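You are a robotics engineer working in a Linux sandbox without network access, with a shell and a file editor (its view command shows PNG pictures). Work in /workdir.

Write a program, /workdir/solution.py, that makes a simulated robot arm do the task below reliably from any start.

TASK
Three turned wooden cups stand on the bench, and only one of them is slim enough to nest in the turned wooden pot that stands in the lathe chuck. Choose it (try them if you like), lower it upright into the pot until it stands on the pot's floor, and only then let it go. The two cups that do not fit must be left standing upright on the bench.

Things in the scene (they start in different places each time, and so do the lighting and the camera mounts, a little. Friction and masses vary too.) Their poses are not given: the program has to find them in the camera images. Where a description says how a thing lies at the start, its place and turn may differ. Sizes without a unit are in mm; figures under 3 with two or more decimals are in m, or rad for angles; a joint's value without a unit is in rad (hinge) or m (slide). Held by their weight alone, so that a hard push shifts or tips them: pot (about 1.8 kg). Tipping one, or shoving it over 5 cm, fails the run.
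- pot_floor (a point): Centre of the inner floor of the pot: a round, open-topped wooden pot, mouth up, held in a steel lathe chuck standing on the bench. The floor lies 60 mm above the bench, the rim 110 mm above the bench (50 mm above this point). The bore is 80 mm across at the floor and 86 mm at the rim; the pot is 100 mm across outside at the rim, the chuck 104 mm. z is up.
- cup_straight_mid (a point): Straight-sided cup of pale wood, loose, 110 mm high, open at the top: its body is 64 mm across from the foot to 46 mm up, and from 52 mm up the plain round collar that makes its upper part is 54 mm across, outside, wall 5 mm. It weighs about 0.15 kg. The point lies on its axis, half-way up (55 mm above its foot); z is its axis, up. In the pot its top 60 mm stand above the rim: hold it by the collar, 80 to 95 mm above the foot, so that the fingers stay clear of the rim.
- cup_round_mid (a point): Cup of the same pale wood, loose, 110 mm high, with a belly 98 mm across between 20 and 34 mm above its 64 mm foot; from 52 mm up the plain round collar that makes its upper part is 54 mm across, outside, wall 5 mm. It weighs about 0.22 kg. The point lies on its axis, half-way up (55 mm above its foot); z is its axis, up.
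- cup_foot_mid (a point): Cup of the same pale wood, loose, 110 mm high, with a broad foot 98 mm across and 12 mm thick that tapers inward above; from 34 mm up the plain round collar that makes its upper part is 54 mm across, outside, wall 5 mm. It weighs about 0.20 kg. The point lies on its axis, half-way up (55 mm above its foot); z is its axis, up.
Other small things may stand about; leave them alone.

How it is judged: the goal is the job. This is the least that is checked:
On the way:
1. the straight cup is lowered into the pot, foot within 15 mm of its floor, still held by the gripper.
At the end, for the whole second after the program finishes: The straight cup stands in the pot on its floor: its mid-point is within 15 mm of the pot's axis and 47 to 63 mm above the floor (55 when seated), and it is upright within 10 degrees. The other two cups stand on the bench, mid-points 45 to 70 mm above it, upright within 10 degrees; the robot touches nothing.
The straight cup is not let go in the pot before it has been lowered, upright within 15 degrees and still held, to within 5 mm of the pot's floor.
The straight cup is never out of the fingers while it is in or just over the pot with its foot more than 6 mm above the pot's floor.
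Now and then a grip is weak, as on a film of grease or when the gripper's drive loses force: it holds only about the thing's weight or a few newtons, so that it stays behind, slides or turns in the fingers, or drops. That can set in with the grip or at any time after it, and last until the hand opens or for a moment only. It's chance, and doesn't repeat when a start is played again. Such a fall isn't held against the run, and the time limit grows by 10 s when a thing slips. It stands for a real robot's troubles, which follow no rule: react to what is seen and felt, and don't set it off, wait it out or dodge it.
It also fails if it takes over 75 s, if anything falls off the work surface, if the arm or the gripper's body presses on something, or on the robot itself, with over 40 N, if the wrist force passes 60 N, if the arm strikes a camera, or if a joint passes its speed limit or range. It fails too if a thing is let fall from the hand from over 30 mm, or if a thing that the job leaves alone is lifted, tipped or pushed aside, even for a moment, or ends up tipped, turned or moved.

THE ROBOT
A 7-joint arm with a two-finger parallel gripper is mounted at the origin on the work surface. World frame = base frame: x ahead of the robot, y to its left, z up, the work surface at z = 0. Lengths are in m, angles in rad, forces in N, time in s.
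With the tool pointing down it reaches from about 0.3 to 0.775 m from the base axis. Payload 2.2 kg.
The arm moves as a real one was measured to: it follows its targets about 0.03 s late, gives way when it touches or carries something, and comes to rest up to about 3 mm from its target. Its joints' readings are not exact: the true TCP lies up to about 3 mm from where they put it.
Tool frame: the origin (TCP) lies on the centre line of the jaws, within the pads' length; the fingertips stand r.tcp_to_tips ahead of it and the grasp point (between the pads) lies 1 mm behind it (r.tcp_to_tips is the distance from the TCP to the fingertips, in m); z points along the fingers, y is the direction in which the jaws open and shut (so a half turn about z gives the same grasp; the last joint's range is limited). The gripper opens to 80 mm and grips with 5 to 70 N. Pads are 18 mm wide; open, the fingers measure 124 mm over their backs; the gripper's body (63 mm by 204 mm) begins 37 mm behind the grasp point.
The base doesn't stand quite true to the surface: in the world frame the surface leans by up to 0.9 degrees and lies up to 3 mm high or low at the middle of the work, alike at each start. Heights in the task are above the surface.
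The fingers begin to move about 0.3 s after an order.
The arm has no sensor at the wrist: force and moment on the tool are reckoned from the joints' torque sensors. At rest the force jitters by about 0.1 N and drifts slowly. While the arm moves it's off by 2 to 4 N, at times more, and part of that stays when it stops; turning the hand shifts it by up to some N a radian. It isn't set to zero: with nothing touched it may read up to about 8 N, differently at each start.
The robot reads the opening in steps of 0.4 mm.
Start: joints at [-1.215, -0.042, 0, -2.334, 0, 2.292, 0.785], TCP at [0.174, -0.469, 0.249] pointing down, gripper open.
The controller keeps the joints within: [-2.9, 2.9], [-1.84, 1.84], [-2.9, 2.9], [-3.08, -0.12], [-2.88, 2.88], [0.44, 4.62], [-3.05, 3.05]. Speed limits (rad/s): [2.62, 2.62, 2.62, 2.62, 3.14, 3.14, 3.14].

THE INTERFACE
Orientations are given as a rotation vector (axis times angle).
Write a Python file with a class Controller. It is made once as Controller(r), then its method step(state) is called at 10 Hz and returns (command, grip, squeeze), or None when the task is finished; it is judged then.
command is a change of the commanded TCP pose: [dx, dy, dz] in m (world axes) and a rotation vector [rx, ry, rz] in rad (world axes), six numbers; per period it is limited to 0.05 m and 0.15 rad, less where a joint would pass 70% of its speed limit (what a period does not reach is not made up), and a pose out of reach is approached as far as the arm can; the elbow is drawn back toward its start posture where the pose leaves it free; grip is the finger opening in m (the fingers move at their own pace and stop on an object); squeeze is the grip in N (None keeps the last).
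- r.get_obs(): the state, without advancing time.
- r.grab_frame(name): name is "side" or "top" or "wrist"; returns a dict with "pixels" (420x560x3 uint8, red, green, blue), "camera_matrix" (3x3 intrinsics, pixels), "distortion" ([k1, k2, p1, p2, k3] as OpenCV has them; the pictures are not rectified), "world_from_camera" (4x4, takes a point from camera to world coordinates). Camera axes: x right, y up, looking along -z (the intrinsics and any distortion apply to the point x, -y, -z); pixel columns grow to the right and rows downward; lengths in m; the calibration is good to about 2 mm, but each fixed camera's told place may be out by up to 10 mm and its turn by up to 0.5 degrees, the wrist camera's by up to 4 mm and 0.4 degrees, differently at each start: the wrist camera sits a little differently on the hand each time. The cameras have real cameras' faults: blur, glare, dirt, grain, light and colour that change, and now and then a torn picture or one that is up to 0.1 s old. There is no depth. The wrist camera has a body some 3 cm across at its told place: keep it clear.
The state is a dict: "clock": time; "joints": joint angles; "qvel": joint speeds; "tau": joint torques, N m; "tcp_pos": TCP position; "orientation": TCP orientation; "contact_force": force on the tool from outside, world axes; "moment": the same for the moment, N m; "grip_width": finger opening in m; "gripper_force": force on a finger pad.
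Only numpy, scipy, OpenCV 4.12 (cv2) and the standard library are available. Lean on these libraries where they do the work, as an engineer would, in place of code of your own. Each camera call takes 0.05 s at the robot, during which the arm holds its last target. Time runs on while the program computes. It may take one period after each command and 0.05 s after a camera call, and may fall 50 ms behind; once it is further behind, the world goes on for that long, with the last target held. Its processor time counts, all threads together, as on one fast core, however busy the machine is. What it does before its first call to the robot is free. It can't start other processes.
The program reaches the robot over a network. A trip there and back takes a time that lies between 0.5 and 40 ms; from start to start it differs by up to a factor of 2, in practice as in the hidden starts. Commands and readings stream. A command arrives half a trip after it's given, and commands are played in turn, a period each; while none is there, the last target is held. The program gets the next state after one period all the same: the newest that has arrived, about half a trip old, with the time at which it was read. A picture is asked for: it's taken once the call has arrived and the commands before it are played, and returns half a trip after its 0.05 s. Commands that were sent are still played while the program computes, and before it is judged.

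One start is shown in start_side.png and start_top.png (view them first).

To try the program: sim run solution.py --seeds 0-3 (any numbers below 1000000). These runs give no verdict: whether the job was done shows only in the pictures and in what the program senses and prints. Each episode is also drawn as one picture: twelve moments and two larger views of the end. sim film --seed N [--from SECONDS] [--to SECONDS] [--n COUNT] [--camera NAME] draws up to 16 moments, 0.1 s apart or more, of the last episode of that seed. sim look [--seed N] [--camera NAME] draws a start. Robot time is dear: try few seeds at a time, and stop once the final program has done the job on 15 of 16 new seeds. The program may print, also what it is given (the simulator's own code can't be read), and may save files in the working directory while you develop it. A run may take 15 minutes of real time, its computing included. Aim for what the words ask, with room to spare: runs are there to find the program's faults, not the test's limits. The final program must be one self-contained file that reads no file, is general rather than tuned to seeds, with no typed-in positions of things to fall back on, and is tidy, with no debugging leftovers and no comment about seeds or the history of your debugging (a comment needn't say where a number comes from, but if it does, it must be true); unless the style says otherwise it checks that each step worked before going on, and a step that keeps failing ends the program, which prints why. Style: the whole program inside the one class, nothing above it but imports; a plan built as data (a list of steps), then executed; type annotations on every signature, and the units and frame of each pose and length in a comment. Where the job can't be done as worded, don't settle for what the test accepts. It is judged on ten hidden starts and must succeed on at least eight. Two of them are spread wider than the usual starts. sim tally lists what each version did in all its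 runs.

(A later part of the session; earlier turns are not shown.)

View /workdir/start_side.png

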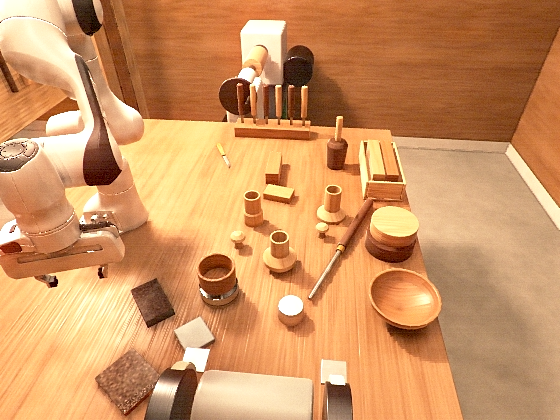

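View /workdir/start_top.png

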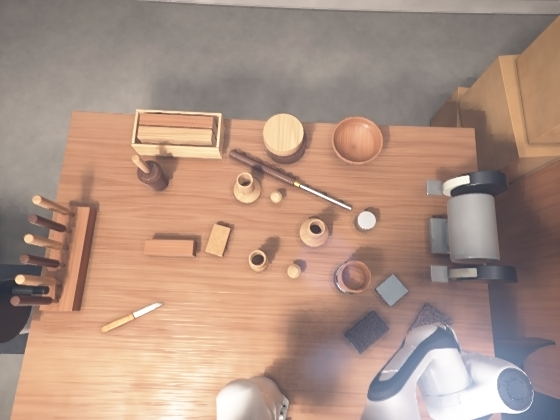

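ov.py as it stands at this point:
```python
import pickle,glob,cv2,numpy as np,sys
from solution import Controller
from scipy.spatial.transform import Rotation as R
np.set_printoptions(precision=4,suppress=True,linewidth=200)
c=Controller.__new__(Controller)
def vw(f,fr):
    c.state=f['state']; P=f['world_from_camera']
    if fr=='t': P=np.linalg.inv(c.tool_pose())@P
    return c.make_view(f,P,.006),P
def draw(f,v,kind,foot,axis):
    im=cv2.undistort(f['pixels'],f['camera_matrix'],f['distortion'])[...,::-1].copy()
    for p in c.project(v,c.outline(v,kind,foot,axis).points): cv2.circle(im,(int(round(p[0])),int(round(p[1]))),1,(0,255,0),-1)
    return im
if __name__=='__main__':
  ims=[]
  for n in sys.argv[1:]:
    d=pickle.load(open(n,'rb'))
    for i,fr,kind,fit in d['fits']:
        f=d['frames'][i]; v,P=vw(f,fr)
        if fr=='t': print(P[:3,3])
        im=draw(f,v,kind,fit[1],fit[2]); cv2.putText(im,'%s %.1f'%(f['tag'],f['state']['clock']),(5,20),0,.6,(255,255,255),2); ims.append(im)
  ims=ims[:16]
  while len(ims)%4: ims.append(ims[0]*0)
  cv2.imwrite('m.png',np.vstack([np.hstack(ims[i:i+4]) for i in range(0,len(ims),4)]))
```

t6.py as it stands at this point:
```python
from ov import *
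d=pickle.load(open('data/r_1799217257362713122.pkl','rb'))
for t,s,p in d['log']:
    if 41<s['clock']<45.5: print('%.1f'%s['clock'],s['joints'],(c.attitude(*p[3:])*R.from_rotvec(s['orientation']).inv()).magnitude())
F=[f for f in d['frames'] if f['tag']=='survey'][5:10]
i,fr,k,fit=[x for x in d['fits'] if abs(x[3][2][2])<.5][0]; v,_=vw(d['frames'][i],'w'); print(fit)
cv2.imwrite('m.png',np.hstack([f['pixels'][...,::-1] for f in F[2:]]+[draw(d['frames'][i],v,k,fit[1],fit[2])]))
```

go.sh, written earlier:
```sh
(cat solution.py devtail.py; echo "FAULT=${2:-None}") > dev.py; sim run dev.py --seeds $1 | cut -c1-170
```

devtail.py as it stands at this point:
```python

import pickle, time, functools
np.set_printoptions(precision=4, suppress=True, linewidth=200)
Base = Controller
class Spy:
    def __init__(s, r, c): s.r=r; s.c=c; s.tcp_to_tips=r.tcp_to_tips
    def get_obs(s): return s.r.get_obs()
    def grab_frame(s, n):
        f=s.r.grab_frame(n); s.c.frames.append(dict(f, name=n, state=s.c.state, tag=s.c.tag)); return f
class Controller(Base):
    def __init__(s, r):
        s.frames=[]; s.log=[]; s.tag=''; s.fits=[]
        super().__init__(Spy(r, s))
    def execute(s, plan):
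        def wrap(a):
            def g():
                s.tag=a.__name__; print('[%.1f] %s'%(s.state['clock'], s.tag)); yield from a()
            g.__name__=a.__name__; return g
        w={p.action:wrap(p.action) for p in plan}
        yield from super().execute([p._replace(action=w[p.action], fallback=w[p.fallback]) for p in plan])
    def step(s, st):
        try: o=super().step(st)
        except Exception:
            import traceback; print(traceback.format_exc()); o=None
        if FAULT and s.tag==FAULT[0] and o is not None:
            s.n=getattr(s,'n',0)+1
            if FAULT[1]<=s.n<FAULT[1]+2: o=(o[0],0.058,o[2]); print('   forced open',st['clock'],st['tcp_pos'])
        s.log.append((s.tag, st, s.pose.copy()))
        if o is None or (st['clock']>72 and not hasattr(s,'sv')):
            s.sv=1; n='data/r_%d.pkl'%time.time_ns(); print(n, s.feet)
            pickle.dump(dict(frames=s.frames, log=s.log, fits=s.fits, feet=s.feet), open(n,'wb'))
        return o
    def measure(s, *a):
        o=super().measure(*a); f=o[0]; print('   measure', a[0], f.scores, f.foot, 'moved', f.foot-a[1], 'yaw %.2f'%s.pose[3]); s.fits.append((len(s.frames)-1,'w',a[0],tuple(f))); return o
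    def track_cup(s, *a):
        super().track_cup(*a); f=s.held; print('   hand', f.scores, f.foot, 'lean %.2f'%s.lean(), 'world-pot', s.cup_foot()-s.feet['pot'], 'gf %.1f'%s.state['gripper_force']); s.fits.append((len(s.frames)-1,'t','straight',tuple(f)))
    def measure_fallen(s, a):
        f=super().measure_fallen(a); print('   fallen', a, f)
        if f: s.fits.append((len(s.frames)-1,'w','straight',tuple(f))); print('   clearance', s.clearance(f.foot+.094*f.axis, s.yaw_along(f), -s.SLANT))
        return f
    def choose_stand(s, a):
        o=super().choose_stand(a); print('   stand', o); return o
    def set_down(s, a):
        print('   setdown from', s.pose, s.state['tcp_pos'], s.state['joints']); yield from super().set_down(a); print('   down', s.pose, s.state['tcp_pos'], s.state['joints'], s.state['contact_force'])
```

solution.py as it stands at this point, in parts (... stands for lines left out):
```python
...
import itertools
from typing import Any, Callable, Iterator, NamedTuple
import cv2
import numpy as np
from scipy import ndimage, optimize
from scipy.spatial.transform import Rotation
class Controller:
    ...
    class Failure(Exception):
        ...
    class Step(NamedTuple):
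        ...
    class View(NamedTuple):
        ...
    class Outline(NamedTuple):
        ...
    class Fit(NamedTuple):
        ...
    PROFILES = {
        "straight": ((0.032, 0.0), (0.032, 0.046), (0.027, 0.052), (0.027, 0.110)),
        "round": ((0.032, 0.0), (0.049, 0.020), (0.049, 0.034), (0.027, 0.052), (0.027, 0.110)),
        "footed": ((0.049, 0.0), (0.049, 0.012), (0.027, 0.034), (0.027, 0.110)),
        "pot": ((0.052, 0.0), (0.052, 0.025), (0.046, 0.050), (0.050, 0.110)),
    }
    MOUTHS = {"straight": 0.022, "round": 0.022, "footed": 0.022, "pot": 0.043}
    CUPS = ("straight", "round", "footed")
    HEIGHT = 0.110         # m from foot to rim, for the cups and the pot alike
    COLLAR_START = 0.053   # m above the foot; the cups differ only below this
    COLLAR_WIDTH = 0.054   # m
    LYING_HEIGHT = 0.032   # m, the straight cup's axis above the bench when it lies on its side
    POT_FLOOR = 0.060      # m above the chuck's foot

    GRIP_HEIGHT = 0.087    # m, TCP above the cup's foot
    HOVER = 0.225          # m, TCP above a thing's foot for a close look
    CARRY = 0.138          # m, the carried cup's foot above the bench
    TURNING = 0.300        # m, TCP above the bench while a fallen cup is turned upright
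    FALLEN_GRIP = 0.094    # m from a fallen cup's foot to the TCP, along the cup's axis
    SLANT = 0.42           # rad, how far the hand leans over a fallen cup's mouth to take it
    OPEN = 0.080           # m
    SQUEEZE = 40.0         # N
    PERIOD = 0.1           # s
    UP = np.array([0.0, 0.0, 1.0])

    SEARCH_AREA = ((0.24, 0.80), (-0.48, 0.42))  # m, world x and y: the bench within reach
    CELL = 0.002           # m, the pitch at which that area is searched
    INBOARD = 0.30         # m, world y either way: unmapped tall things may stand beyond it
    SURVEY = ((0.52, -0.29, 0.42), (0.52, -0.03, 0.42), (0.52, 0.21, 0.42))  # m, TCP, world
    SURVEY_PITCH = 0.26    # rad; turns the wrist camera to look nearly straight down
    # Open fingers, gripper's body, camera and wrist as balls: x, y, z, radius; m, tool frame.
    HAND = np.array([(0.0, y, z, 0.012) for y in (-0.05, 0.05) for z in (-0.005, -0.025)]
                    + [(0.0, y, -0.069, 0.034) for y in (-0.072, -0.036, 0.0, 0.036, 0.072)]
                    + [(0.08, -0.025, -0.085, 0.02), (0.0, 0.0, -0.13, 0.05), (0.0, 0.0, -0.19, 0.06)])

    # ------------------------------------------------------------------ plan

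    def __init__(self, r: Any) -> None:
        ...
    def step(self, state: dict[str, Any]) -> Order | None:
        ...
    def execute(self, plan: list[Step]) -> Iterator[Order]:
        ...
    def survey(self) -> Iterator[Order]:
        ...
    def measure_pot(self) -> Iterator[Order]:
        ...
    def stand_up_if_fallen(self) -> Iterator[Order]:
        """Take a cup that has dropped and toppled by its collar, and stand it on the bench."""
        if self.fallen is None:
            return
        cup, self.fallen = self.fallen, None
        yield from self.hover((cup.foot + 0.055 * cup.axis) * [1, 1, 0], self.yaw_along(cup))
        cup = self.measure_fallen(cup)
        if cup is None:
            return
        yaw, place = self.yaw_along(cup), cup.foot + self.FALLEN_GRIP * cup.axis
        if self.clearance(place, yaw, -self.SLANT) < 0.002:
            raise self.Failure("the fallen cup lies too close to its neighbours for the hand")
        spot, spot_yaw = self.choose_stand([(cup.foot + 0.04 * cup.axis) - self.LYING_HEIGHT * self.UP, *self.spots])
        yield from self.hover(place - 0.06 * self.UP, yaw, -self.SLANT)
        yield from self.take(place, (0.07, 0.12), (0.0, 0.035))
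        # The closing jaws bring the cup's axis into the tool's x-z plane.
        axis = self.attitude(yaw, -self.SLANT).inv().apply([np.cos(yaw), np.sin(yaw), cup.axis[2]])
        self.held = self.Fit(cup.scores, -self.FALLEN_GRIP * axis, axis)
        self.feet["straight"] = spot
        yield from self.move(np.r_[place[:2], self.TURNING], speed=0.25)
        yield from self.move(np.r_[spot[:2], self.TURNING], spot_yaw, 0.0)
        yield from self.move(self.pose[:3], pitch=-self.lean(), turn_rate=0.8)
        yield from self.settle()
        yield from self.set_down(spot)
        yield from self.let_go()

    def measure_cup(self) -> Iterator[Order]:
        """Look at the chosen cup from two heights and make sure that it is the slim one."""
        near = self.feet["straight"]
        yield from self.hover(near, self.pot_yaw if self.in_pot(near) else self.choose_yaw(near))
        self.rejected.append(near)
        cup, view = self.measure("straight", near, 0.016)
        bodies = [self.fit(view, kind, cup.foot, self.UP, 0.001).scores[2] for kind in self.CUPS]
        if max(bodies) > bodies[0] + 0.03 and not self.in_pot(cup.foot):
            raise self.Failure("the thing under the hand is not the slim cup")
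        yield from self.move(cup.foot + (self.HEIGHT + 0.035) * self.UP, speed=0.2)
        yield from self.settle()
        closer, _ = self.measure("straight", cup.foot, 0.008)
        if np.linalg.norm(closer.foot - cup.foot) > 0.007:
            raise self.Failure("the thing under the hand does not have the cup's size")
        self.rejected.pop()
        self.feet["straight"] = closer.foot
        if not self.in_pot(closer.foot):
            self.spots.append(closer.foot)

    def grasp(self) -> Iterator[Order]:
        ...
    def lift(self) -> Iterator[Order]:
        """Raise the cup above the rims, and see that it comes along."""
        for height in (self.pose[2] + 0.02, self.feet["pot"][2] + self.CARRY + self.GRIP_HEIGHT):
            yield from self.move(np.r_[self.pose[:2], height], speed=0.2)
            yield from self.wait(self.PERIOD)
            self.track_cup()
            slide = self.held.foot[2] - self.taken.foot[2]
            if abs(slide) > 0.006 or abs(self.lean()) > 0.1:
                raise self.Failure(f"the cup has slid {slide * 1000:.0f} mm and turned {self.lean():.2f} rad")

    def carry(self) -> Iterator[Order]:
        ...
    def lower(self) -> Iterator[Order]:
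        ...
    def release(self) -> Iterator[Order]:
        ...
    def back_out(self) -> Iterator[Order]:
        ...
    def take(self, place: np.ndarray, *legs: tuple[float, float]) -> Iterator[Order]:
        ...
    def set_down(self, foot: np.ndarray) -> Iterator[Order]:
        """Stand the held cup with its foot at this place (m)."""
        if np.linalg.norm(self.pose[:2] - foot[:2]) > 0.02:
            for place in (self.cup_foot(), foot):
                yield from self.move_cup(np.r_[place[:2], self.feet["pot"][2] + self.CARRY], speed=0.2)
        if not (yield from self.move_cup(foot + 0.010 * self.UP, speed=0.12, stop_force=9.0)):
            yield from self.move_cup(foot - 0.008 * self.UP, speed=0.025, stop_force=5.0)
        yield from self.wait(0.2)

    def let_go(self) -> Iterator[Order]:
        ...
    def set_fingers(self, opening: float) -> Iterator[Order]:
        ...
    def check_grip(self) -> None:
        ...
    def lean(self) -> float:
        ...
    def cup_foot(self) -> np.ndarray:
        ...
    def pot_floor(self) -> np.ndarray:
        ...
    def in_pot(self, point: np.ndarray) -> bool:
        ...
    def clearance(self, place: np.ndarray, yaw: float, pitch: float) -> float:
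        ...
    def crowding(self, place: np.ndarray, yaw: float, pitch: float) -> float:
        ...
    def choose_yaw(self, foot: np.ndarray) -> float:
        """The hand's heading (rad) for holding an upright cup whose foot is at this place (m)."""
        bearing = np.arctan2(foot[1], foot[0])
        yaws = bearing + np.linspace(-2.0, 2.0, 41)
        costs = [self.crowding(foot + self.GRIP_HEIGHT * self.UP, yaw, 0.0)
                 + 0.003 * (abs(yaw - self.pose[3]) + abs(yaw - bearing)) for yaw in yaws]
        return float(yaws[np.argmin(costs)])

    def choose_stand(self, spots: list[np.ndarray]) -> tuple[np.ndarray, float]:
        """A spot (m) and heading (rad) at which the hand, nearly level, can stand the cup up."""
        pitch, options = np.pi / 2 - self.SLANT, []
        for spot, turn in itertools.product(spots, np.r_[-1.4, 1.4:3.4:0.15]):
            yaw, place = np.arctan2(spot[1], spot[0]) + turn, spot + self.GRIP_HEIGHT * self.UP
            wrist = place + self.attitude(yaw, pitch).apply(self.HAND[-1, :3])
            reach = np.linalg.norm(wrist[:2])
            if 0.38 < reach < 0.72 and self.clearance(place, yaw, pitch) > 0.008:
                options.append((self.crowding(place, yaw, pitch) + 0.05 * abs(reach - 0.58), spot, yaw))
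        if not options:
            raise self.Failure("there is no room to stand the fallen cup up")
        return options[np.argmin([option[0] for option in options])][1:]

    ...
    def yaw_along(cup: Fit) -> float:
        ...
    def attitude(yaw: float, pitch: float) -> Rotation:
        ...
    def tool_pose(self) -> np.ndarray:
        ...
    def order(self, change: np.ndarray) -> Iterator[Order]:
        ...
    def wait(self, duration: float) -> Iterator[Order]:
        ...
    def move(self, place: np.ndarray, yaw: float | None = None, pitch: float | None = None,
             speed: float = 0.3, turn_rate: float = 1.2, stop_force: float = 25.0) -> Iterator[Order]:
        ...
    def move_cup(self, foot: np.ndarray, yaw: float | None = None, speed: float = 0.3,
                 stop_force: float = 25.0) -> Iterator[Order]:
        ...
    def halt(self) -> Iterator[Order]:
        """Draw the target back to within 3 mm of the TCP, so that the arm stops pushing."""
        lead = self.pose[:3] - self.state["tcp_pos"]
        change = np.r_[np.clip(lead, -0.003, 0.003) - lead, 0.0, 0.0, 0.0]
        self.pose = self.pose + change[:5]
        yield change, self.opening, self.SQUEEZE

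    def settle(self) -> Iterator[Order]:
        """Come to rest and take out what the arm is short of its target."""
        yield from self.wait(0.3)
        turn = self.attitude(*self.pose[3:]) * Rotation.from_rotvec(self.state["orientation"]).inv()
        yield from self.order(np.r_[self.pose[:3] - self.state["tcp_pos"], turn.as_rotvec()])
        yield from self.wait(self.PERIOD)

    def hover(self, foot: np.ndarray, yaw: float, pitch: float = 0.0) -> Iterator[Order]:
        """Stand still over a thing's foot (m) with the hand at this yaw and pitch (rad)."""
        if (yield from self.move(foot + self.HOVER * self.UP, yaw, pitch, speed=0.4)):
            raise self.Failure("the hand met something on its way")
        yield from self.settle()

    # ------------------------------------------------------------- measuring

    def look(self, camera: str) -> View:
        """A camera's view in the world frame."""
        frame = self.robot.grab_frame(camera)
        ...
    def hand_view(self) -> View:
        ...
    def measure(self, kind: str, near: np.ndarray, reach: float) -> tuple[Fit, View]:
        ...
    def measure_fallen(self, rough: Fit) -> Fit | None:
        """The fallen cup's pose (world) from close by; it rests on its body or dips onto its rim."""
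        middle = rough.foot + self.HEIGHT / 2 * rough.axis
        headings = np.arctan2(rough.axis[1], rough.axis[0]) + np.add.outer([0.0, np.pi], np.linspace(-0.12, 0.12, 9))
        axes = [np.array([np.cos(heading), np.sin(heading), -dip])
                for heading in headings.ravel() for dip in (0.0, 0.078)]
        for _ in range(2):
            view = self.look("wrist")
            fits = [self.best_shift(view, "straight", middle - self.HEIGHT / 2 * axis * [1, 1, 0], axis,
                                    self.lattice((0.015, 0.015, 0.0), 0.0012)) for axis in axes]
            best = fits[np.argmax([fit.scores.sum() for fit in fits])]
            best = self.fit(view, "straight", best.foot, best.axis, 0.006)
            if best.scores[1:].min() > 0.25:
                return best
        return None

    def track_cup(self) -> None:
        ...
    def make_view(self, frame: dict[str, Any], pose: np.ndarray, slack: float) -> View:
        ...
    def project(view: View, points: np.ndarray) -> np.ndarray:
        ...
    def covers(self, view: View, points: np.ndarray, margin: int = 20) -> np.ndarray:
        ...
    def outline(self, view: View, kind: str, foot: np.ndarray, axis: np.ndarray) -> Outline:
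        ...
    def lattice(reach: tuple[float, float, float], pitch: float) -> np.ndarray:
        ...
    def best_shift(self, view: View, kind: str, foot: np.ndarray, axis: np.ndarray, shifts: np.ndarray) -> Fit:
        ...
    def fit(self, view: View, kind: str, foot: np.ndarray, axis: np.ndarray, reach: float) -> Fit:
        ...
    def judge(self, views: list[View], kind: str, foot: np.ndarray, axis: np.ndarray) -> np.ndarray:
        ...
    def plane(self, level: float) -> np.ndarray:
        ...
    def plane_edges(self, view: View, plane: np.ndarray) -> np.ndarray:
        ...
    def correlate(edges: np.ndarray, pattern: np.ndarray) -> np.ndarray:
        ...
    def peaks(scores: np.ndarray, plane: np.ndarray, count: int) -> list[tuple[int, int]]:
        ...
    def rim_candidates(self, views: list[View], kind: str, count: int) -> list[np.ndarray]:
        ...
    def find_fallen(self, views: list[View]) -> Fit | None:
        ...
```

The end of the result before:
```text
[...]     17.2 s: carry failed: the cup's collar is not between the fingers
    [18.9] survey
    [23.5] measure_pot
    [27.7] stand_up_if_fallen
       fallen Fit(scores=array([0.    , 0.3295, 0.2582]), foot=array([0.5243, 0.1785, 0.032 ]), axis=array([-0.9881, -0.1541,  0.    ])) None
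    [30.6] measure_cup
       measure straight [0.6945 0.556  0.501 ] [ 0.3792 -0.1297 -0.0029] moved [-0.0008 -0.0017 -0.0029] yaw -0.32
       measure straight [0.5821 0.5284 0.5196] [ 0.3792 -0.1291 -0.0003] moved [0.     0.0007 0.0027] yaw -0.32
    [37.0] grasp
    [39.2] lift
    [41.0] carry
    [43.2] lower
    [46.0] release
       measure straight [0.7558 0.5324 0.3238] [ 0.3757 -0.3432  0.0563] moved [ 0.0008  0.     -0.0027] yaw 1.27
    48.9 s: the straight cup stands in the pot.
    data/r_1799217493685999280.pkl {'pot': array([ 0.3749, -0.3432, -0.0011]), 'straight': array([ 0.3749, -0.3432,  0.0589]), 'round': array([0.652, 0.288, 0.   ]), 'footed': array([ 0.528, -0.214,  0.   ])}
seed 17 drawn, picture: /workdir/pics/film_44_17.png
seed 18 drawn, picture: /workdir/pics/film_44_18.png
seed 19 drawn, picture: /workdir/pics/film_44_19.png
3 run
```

```bash
cd /workdir; cat > t6.py <<'E'
from ov import *
d=pickle.load(open('data/r_1799217547775779228.pkl','rb'))
for t,s,p in d['log'][::4]:
    if 38<s['clock']<53: print('%.1f'%s['clock'],p,s['tcp_pos']-p[:3],s['joints'].round(2),'%.2f'%(c.attitude(*p[3:])*R.from_rotvec(s['orientation']).inv()).magnitude(),s['grip_width'])
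src=open('solution.py').read().replace("            if best.scores[1:].min() > 0.25:","            print(best)\n            if 0:")
g={}; exec(src,g); c=g['Controller'].__new__(g['Controller'])
for n,t0,ft,ax in [('data/r_1799217547775779228.pkl',60,[0.7367,-0.0077,.032],[-.9945,.1045,0]),('data/r_1799217493685999280.pkl',20,[0.5243,0.1785,0.032],[-0.9881,-0.1541,0])]:
    F=[f for f in pickle.load(open(n,'rb'))['frames'] if f['tag'].startswith('stand') and f['state']['clock']>t0]
    it=iter(F); c.look=lambda n:(lambda f:c.make_view(f,f['world_from_camera'],.006))(next(it))
    c.measure_fallen(c.Fit(0,np.array(ft),np.array(ax)))
E
python3 t6.py
```

```text
38.2 [ 0.686  -0.0514  0.225  -0.3452  0.    ] [-0.0084 -0.0114  0.0001] [ 0.03  0.5  -0.14 -1.64  0.08  2.13  0.93] 0.06 0.080185
38.6 [ 0.688  -0.048   0.225  -0.3642  0.    ] [-0.0009 -0.0002  0.0002] [ 0.04  0.53 -0.13 -1.59  0.08  2.12  1.03] 0.00 0.080185
39.6 [ 0.6916 -0.0493  0.2206 -0.3679 -0.0525] [-0.0043  0.0019  0.0045] [ 0.02  0.53 -0.11 -1.58  0.06  2.11  1.04] 0.05 0.080185
40.0 [ 0.7096 -0.0556  0.1984 -0.3867 -0.315 ] [-0.0112  0.0033  0.0078] [-0.04  0.73 -0.07 -1.27  0.1   1.8   1.04] 0.11 0.080185
40.4 [ 0.7168 -0.0581  0.1896 -0.3942 -0.42  ] [-0.0011  0.0016  0.0002] [-0.1   1.14 -0.03 -0.57  0.13  1.34  1.06] 0.03 0.080185
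40.8 [ 0.7168 -0.0581  0.1896 -0.3942 -0.42  ] [-0.0029  0.0019  0.0023] [-0.12  1.19  0.03 -0.48  0.08  1.28  1.08] 0.02 0.080185
41.2 [ 0.7168 -0.0581  0.1539 -0.3942 -0.42  ] [-0.0051  0.0014  0.0191] [-0.14  1.15  0.07 -0.6   0.06  1.35  1.08] 0.00 0.080185
41.6 [ 0.7168 -0.0581  0.1064 -0.3942 -0.42  ] [-0.0057  0.0016  0.0176] [-0.14  1.17  0.07 -0.69  0.06  1.46  1.08] 0.00 0.080185
42.0 [ 0.7168 -0.0581  0.0879 -0.3942 -0.42  ] [-0.0058  0.0013  0.0037] [-0.14  1.21  0.07 -0.7   0.06  1.51  1.07] 0.00 0.080185
42.4 [ 0.7168 -0.0581  0.0746 -0.3942 -0.42  ] [-0.006   0.0012  0.0039] [-0.14  1.23  0.07 -0.69  0.06  1.52  1.07] 0.00 0.080185
42.8 [ 0.7168 -0.0581  0.0612 -0.3942 -0.42  ] [-0.006   0.0012  0.0039] [-0.14  1.26  0.07 -0.68  0.06  1.53  1.07] 0.00 0.080185
43.2 [ 0.7168 -0.0581  0.0479 -0.3942 -0.42  ] [-0.006   0.0012  0.004 ] [-0.14  1.29  0.07 -0.65  0.06  1.54  1.07] 0.00 0.080185
43.6 [ 0.7168 -0.0581  0.0346 -0.3942 -0.42  ] [-0.0059  0.0012  0.0039] [-0.14  1.33  0.07 -0.62  0.06  1.54  1.06] 0.00 0.080185
44.0 [ 0.7168 -0.0581  0.0246 -0.3942 -0.42  ] [-0.0054  0.0011  0.0003] [-0.14  1.39  0.07 -0.55  0.05  1.53  1.06] 0.01 0.080185
44.4 [ 0.7168 -0.0581  0.0246 -0.3942 -0.42  ] [-0.005   0.0008 -0.0011] [-0.13  1.41  0.07 -0.51  0.05  1.52  1.06] 0.01 0.07584
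44.8 [ 0.7168 -0.0581  0.0303 -0.3942 -0.42  ] [-0.005   0.0008 -0.0068] [-0.13  1.41  0.07 -0.51  0.05  1.52  1.06] 0.01 0.054115
45.2 [ 0.7168 -0.0581  0.1049 -0.3942 -0.42  ] [-0.0033  0.0003 -0.0365] [-0.14  1.26  0.07 -0.66  0.05  1.53  1.06] 0.01 0.054115
45.6 [ 0.7168 -0.0581  0.1967 -0.3942 -0.42  ] [-0.0047  0.0005 -0.0368] [-0.14  1.14  0.07 -0.65  0.05  1.4   1.08] 0.01 0.054115
46.0 [ 0.7168 -0.0581  0.2828 -0.3942 -0.42  ] [-0.0124  0.0022 -0.0329] [-0.14  1.12  0.09 -0.46  0.05  1.19  1.1 ] 0.01 0.054115
46.4 [ 0.7138 -0.0568  0.3    -0.4579 -0.3948] [-0.0196 -0.0003 -0.0051] [-0.14  1.07  0.08 -0.44  0.06  1.12  1.12] 0.04 0.054115
46.8 [ 0.6969 -0.0498  0.3    -0.8189 -0.252 ] [ 0.0117 -0.0049  0.0021] [-0.13  1.23 -0.03 -0.12  0.2   1.08  1.38] 0.17 0.054115
47.2 [ 0.6769 -0.0415  0.3    -1.2436 -0.084 ] [ 0.0629 -0.0112  0.0163] [-0.1   1.22 -0.09 -0.12  0.22  1.22  1.8 ] 0.18 0.054115
47.6 [ 0.667  -0.0373  0.3    -1.4559  0.    ] [ 0.0848 -0.0098  0.0246] [-0.06  1.21 -0.17 -0.12  0.2   1.27  2.13] 0.08 0.054115
48.0 [ 0.667  -0.0373  0.3    -1.4559  0.1536] [ 0.0872 -0.0112  0.0268] [-0.04  1.21 -0.21 -0.12  0.16  1.28  2.17] 0.13 0.054115
48.4 [ 0.667  -0.0373  0.3    -1.4559  0.4607] [ 0.0963 -0.0092  0.0296] [ 0.06  1.23 -0.35 -0.12  0.02  1.32  2.19] 0.16 0.054115
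48.8 [ 0.667  -0.0373  0.3    -1.4559  0.7679] [ 0.1055 -0.0089  0.0318] [ 0.15  1.27 -0.5  -0.12 -0.15  1.37  2.22] 0.17 0.054115
49.2 [ 0.667  -0.0373  0.3    -1.4559  1.0751] [ 0.1128 -0.008   0.033 ] [ 0.22  1.34 -0.64 -0.12 -0.31  1.4   2.27] 0.17 0.054115
49.6 [ 0.667  -0.0373  0.3    -1.4559  1.2286] [ 0.117  -0.0073  0.0327] [ 0.25  1.41 -0.75 -0.12 -0.43  1.42  2.31] 0.10 0.054115
50.0 [ 0.667  -0.0373  0.3    -1.4559  1.2286] [ 0.1175 -0.0073  0.0332] [ 0.26  1.41 -0.75 -0.12 -0.45  1.42  2.31] 0.08 0.054115
50.4 [ 0.667  -0.0373  0.2766 -1.4559  1.2286] [0.1231 0.0087 0.0425] [ 0.27  1.44 -0.68 -0.12 -0.55  1.44  2.35] 0.04 0.054115
50.8 [ 0.667  -0.0373  0.2298 -1.4559  1.2286] [0.1253 0.0094 0.0426] [ 0.27  1.5  -0.68 -0.12 -0.55  1.46  2.4 ] 0.04 0.054115
51.2 [ 0.667  -0.0373  0.183  -1.4559  1.2286] [0.1253 0.0091 0.0424] [ 0.27  1.55 -0.66 -0.13 -0.55  1.49  2.46] 0.04 0.054115
51.6 [ 0.667  -0.0373  0.1362 -1.4559  1.2286] [0.1252 0.0088 0.0426] [ 0.28  1.59 -0.65 -0.18 -0.56  1.53  2.53] 0.04 0.054115
52.0 [ 0.7893 -0.0318  0.1728 -1.4559  1.2286] [0.0073 0.0057 0.0027] [ 0.34  1.55 -0.81 -0.29 -0.37  1.59  2.51] 0.05 0.054115
52.4 [ 0.7893 -0.0318  0.1728 -1.4559  1.2286] [ 0.006   0.0085 -0.0082] [ 0.33  1.55 -0.75 -0.29 -0.41  1.59  2.52] 0.07 0.058065
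52.8 [ 0.7893 -0.0318  0.1786 -1.4559  1.2286] [ 0.0062  0.0085 -0.0213] [ 0.33  1.56 -0.71 -0.3  -0.44  1.6   2.53] 0.07 0.07979
Fit(scores=array([0.    , 0.5741, 0.0072]), foot=array([0.6338, 0.0074, 0.0335]), axis=array([ 0.9945, -0.1045, -0.    ]))
Fit(scores=array([0.    , 0.5421, 0.    ]), foot=array([0.6333, 0.007 , 0.0361]), axis=array([ 0.9945, -0.1045, -0.    ]))
Fit(scores=array([0.6347, 0.5179, 0.0585]), foot=array([0.5341, 0.1758, 0.0334]), axis=array([-0.9881, -0.1541, -0.078 ]))
Fit(scores=array([0.6631, 0.4842, 0.1133]), foot=array([0.5355, 0.1708, 0.0282]), axis=array([-0.9881, -0.1541, -0.078 ]))
```

```bash
cd /workdir; python3 - <<'E'
s=open('solution.py').read()
def sub(a,b):
    global s
    assert s.count(a)==1,a; s=s.replace(a,b)
def rep(a,b,new):
    global s
    i=s.index(a); j=s.index(b,i); s=s[:i]+new+s[j:]
rep("        yaw, place = self.yaw_along(cup)","    def measure_cup(",'''        yaw, place = self.yaw_along(cup), cup.foot + self.FALLEN_GRIP * cup.axis
        approach = place + (self.HEIGHT + 0.02) * self.UP
        slants = [slant for slant in self.SLANTS if self.clearance(place, yaw, -slant) > 0.002
                  and all(self.reaches(point, yaw, -slant) for point in (place, approach))]
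        if not slants:
            raise self.Failure("the hand cannot get at the fallen cup")
        under = cup.foot + 0.04 * cup.axis - self.LYING_HEIGHT * self.UP
        spot, spot_yaw = self.choose_stand([under, *self.spots], np.pi / 2 - slants[0])
        yield from self.move(approach, yaw, -slants[0])
        yield from self.settle()
        yield from self.take(place, (0.06, 0.12), (0.0, 0.035))
        # The closing jaws bring the cup's axis into the tool's x-z plane.
        axis = self.attitude(yaw, -slants[0]).inv().apply([np.cos(yaw), np.sin(yaw), cup.axis[2]])
        self.held = self.Fit(cup.scores, -self.FALLEN_GRIP * axis, axis)
        self.feet["straight"] = spot
        yield from self.move(approach, speed=0.25)
        yield from self.move(np.r_[approach[:2], self.TURNING], pitch=0.0)
        yield from self.move(np.r_[spot[:2], self.TURNING], spot_yaw)
        yield from self.move(self.pose[:3], pitch=-self.lean(), turn_rate=0.8)
        yield from self.settle()
        yield from self.set_down(spot)
        yield from self.let_go()

''')
sub("    SLANT = 0.42           # rad, how far the hand leans over a fallen cup's mouth to take it","    SLANTS = (0.42, 0.20)  # rad, leans of the hand over a fallen cup's mouth, the preferred first")
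sub("TURNING = 0.300 ","TURNING = 0.270 ")
rep("    def choose_stand(","        if not options:",'''    def reaches(self, place: np.ndarray, yaw: float, pitch: float) -> bool:
        """Whether the arm gets to a TCP pose (m, rad) with its elbow neither straight nor folded."""
        pointing = self.attitude(yaw, pitch).apply(self.UP)
        span = place - self.TOOL_LENGTH * pointing - self.SHOULDER
        aside = np.linalg.norm(np.cross(span, pointing)) - self.WRIST_OFFSET
        return bool(self.STRETCH[0] < np.hypot(span @ pointing, aside) < self.STRETCH[1])

    def choose_stand(self, spots: list[np.ndarray], pitch: float) -> tuple[np.ndarray, float]:
        """A spot (m) and heading (rad) at which the hand, at this pitch (rad), can stand the cup up."""
        options = []
        for spot, turn in itertools.product(spots, np.r_[-1.4, 1.4:3.4:0.15]):
            yaw, place = np.arctan2(spot[1], spot[0]) + turn, spot + self.FALLEN_GRIP * self.UP
            if (self.clearance(place, yaw, pitch) > 0.008
                    and all(self.reaches(point, yaw, pitch) for point in (place, np.r_[spot[:2], self.TURNING]))):
                options.append((self.crowding(place, yaw, pitch) + 0.002 * abs(yaw - self.pose[3]), spot, yaw))
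''')
sub('''    # Open fingers,''','''    SHOULDER = np.array([0.0, 0.0, 0.333])  # m, world
    TOOL_LENGTH = 0.210    # m from the TCP back to the level of the sixth joint
    WRIST_OFFSET = 0.088   # m from the tool's axis to the sixth joint
    STRETCH = (0.25, 0.69)  # m, usable distances from the shoulder to the sixth joint
    # Open fingers,''')
rep("    def settle(","    def hover(",'''    def settle(self) -> Iterator[Order]:
        """Come to rest and take out what the arm is short of its target."""
        for _ in range(5):
            yield from self.wait(0.3)
            turn = self.attitude(*self.pose[3:]) * Rotation.from_rotvec(self.state["orientation"]).inv()
            short = self.pose[:3] - self.state["tcp_pos"]
            yield from self.order(np.r_[short, turn.as_rotvec()])
            if np.linalg.norm(short) < 0.006 and turn.magnitude() < 0.03:
                yield from self.wait(self.PERIOD)
                return
        raise self.Failure("the arm does not get to its target")

''')
sub('''        if not (yield from self.move_cup(foot + 0.010 * self.UP, speed=0.12, stop_force=9.0)):
''','''        near = np.r_[foot[:2], min(foot[2] + 0.010, self.cup_foot()[2])]
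        if not (yield from self.move_cup(near, speed=0.12, stop_force=9.0)):
''')
sub("self.pose[2] + 0.02, self","self.pose[2] + 0.015, self")
sub("if best.scores[1:].min() > 0.25:","if best.scores[1:].min() > 0.2:")
open('solution.py','w').write(s)
t=open('devtail.py').read()
t=t.replace("-s.SLANT)","-.42)").replace("def choose_stand(s, a)","def choose_stand(s, *a)").replace("choose_stand(a)","choose_stand(*a)")
open('devtail.py','w').write(t)
E
sh go.sh 21-24 "('carry',3)" | grep -v " hand \[" | grep -v "measure [ps]"
```

```text
seed 21: ran (45.58 s, 4.82 s of it while the program computed)
  peaks (forces smoothed over 0.04 s; joint_speed as a share of its limit): {'wrist_N': 4.46, 'joint_speed': 0.58}
  printed:
    [0.1] survey
    [5.0] measure_pot
    [7.3] stand_up_if_fallen
    [7.3] measure_cup
    [10.6] grasp
    [12.7] lift
    [14.4] carry
       forced open 14.825 [0.6739 0.1087 0.2265]
       forced open 14.925 [0.6593 0.1093 0.227 ]
    15.5 s: carry failed: the cup's collar is not between the fingers
    [17.2] survey
    [22.1] measure_pot
    [25.1] stand_up_if_fallen
       fallen Fit(scores=array([0.    , 0.5057, 0.3825]), foot=array([0.5647, 0.2137, 0.032 ]), axis=array([-0.9945, -0.1045,  0.    ])) Fit(scores=array([0.7581, 0.6318, 0.2731]), foot=array([0.5631, 0.2091, 0.0337]), axis=array([-0.9972, 
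       clearance -0.02977113688154928
    29.1 s: stand_up_if_fallen failed: the hand cannot get at the fallen cup
    [29.8] survey
    [36.5] measure_pot
    [39.6] stand_up_if_fallen
       fallen Fit(scores=array([0.    , 0.5027, 0.3856]), foot=array([0.5647, 0.2137, 0.032 ]), axis=array([-0.9945, -0.1045,  0.    ])) Fit(scores=array([0.7455, 0.618 , 0.2799]), foot=array([0.5631, 0.2088, 0.034 ]), axis=array([-0.9972, 
       clearance -0.029804470214882625
    43.6 s: stand_up_if_fallen failed: the hand cannot get at the fallen cup
    Giving up: stand_up_if_fallen keeps failing (the hand cannot get at the fallen cup).
    data/r_1799217719561983164.pkl {'pot': array([0.4517, 0.116 , 0.0039]), 'straight': array([ 0.62, -0.32,  0.  ]), 'round': array([ 0.526, -0.214,  0.   ]), 'footed': array([ 0.52 , -0.372,  0.   ])}
seed 22: ran (44.33 s, 3.02 s of it while the program computed)
  peaks (forces smoothed over 0.04 s; joint_speed as a share of its limit): {'wrist_N': 20.19, 'joint_speed': 0.44}
  printed:
    [0.1] survey
    [5.1] measure_pot
    [7.6] stand_up_if_fallen
    [7.6] measure_cup
    [10.7] grasp
    [12.9] lift
    [14.6] carry
       forced open 15.0167 [ 0.4545 -0.1995  0.2214]
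       forced open 15.1167 [ 0.4653 -0.1927  0.2211]
    15.9 s: carry failed: the cup is not to be seen in the hand
       setdown from [ 0.5532 -0.14    0.2202 -0.2467  0.    ] [ 0.5529 -0.1396  0.2187] [-0.3113  0.1968  0.0645 -2.111  -0.0104  2.3068  0.7907]
       down [ 0.4496 -0.2048  0.1125 -0.2467  0.    ] [ 0.4501 -0.2063  0.1157] [-0.4064  0.2199 -0.0223 -2.4186  0.0099  2.6398  0.5957] [-0.5953 -3.179   4.0951]
    [20.8] survey
    [25.2] measure_pot
    [28.0] stand_up_if_fallen
    [28.0] measure_cup
    [31.6] grasp
    [33.8] lift
    [35.5] carry
    [37.2] lower
    [39.8] release
    42.7 s: the straight cup stands in the pot.
    data/r_1799217716366966273.pkl {'pot': array([ 0.5533, -0.14  , -0.0031]), 'straight': array([ 0.5533, -0.14  ,  0.0569]), 'round': array([0.43 , 0.008, 0.   ]), 'footed': array([0.61 , 0.188, 0.   ])}
seed 23: ran (67.17 s, 4.21 s of it while the program computed)
  peaks (forces smoothed over 0.04 s; joint_speed as a share of its limit): {'wrist_N': 5.49, 'joint_speed': 0.72}
  printed:
    [0.1] survey
    [5.0] measure_pot
    [7.7] stand_up_if_fallen
    [7.7] measure_cup
    [10.9] grasp
    [13.1] lift
    [14.7] carry
       forced open 15.0583 [0.584  0.0639 0.2261]
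       forced open 15.1583 [0.5905 0.0509 0.2258]
    15.8 s: carry failed: the cup's collar is not between the fingers
    [17.5] survey
    [22.1] measure_pot
    [25.7] stand_up_if_fallen
       fallen Fit(scores=array([0.2871, 0.5135, 0.3891]), foot=array([0.5905, 0.0452, 0.032 ]), axis=array([-0.6275,  0.7786,  0.    ])) Fit(scores=array([0.7439, 0.6117, 0.3772]), foot=array([0.5896, 0.0413, 0.0336]), axis=array([-0.5797, 
       clearance 0.057313906272115744
       stand (array([ 0.5664,  0.0739, -0.0015]), np.float64(1.5297018053700762))
       setdown from [0.5664 0.0739 0.27   1.5297 1.2286] [0.566  0.0735 0.2699] [-0.2655  0.3083  0.0688 -2.0397  1.2015  1.7149 -1.5616]
       down [0.5664 0.0739 0.0965 1.5297 1.2286] [0.5662 0.0737 0.0993] [-0.4483  0.6815  0.2877 -1.9652  1.1378  1.9267 -1.7826] [-14.5839   1.7418   5.9795]
    [43.1] measure_cup
    [47.5] grasp
    49.7 s: grasp failed: the fingers do not press as ordered
       setdown from [0.5645 0.0729 0.0911 0.1297 0.    ] [0.5644 0.073  0.0912] [ 0.0979  0.4354  0.0298 -2.1497 -0.0265  2.5857  0.8051]
       down [0.5652 0.073  0.0824 0.1297 0.    ] [0.5643 0.0729 0.0829] [ 0.1063  0.4538  0.0215 -2.1468 -0.021   2.5995  0.8012] [-5.7583  4.2976 -0.3551]
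    [52.6] measure_cup
    [55.2] grasp
    [57.3] lift
    [59.0] carry
    [60.3] lower
    [62.8] release
    65.5 s: the straight cup stands in the pot.
    data/r_1799217754751451656.pkl {'pot': array([ 0.6691, -0.0936,  0.0017]), 'straight': array([ 0.6691, -0.0936,  0.0617]), 'round': array([ 0.492, -0.326,  0.   ]), 'footed': array([0.65 , 0.276, 0.   ])}
seed 24: stopped at 75.00 s: out of time (75.0 s, 8.43 s of it while the program computed)
  peaks (forces smoothed over 0.04 s; joint_speed as a share of its limit): {'wrist_N': 5.77, 'joint_speed': 0.56}
  printed:
    [0.1] survey
    [5.1] measure_pot
    [7.3] stand_up_if_fallen
    [7.3] measure_cup
    [10.7] grasp
    [12.8] lift
    [14.6] carry
       forced open 14.95 [ 0.5116 -0.1862  0.2221]
       forced open 15.05 [ 0.5203 -0.1743  0.222 ]
    15.7 s: carry failed: the cup's collar is not between the fingers
    [17.4] survey
    [22.1] measure_pot
    [25.4] stand_up_if_fallen
    [25.4] measure_cup
    29.0 s: measure_cup failed: the outline of the straight shape is not where it was expected
    [30.3] survey
    35.3 s: survey failed: the cups are not to be seen
    [36.4] survey
    [41.5] measure_pot
    [44.2] stand_up_if_fallen
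    [44.2] measure_cup
    48.0 s: measure_cup failed: the outline of the straight shape is not where it was expected
    [49.2] survey
    54.2 s: survey failed: the cups are not to be seen
    [55.0] survey
    [60.1] measure_pot
    [63.4] stand_up_if_fallen
    [63.4] measure_cup
    65.1 s: measure_cup failed: the outline of the straight shape is not where it was expected
    [66.1] survey
    [70.7] measure_pot
    data/r_1799217779494292422.pkl {'pot': array([0.674, 0.032, 0.   ]), 'straight': array([0.392, 0.398, 0.   ]), 'round': array([ 0.618, -0.306,  0.   ]), 'footed': array([0.42 , 0.122, 0.   ])}
    [74.0] stand_up_if_fallen
    [74.0] measure_cup
seed 21 drawn, picture: /workdir/pics/film_48_21.png
seed 22 drawn, picture: /workdir/pics/film_48_22.png
seed 23 drawn, picture: /workdir/pics/film_48_23.png
seed 24 drawn, picture: /workdir/pics/film_48_24.png
4 run
```

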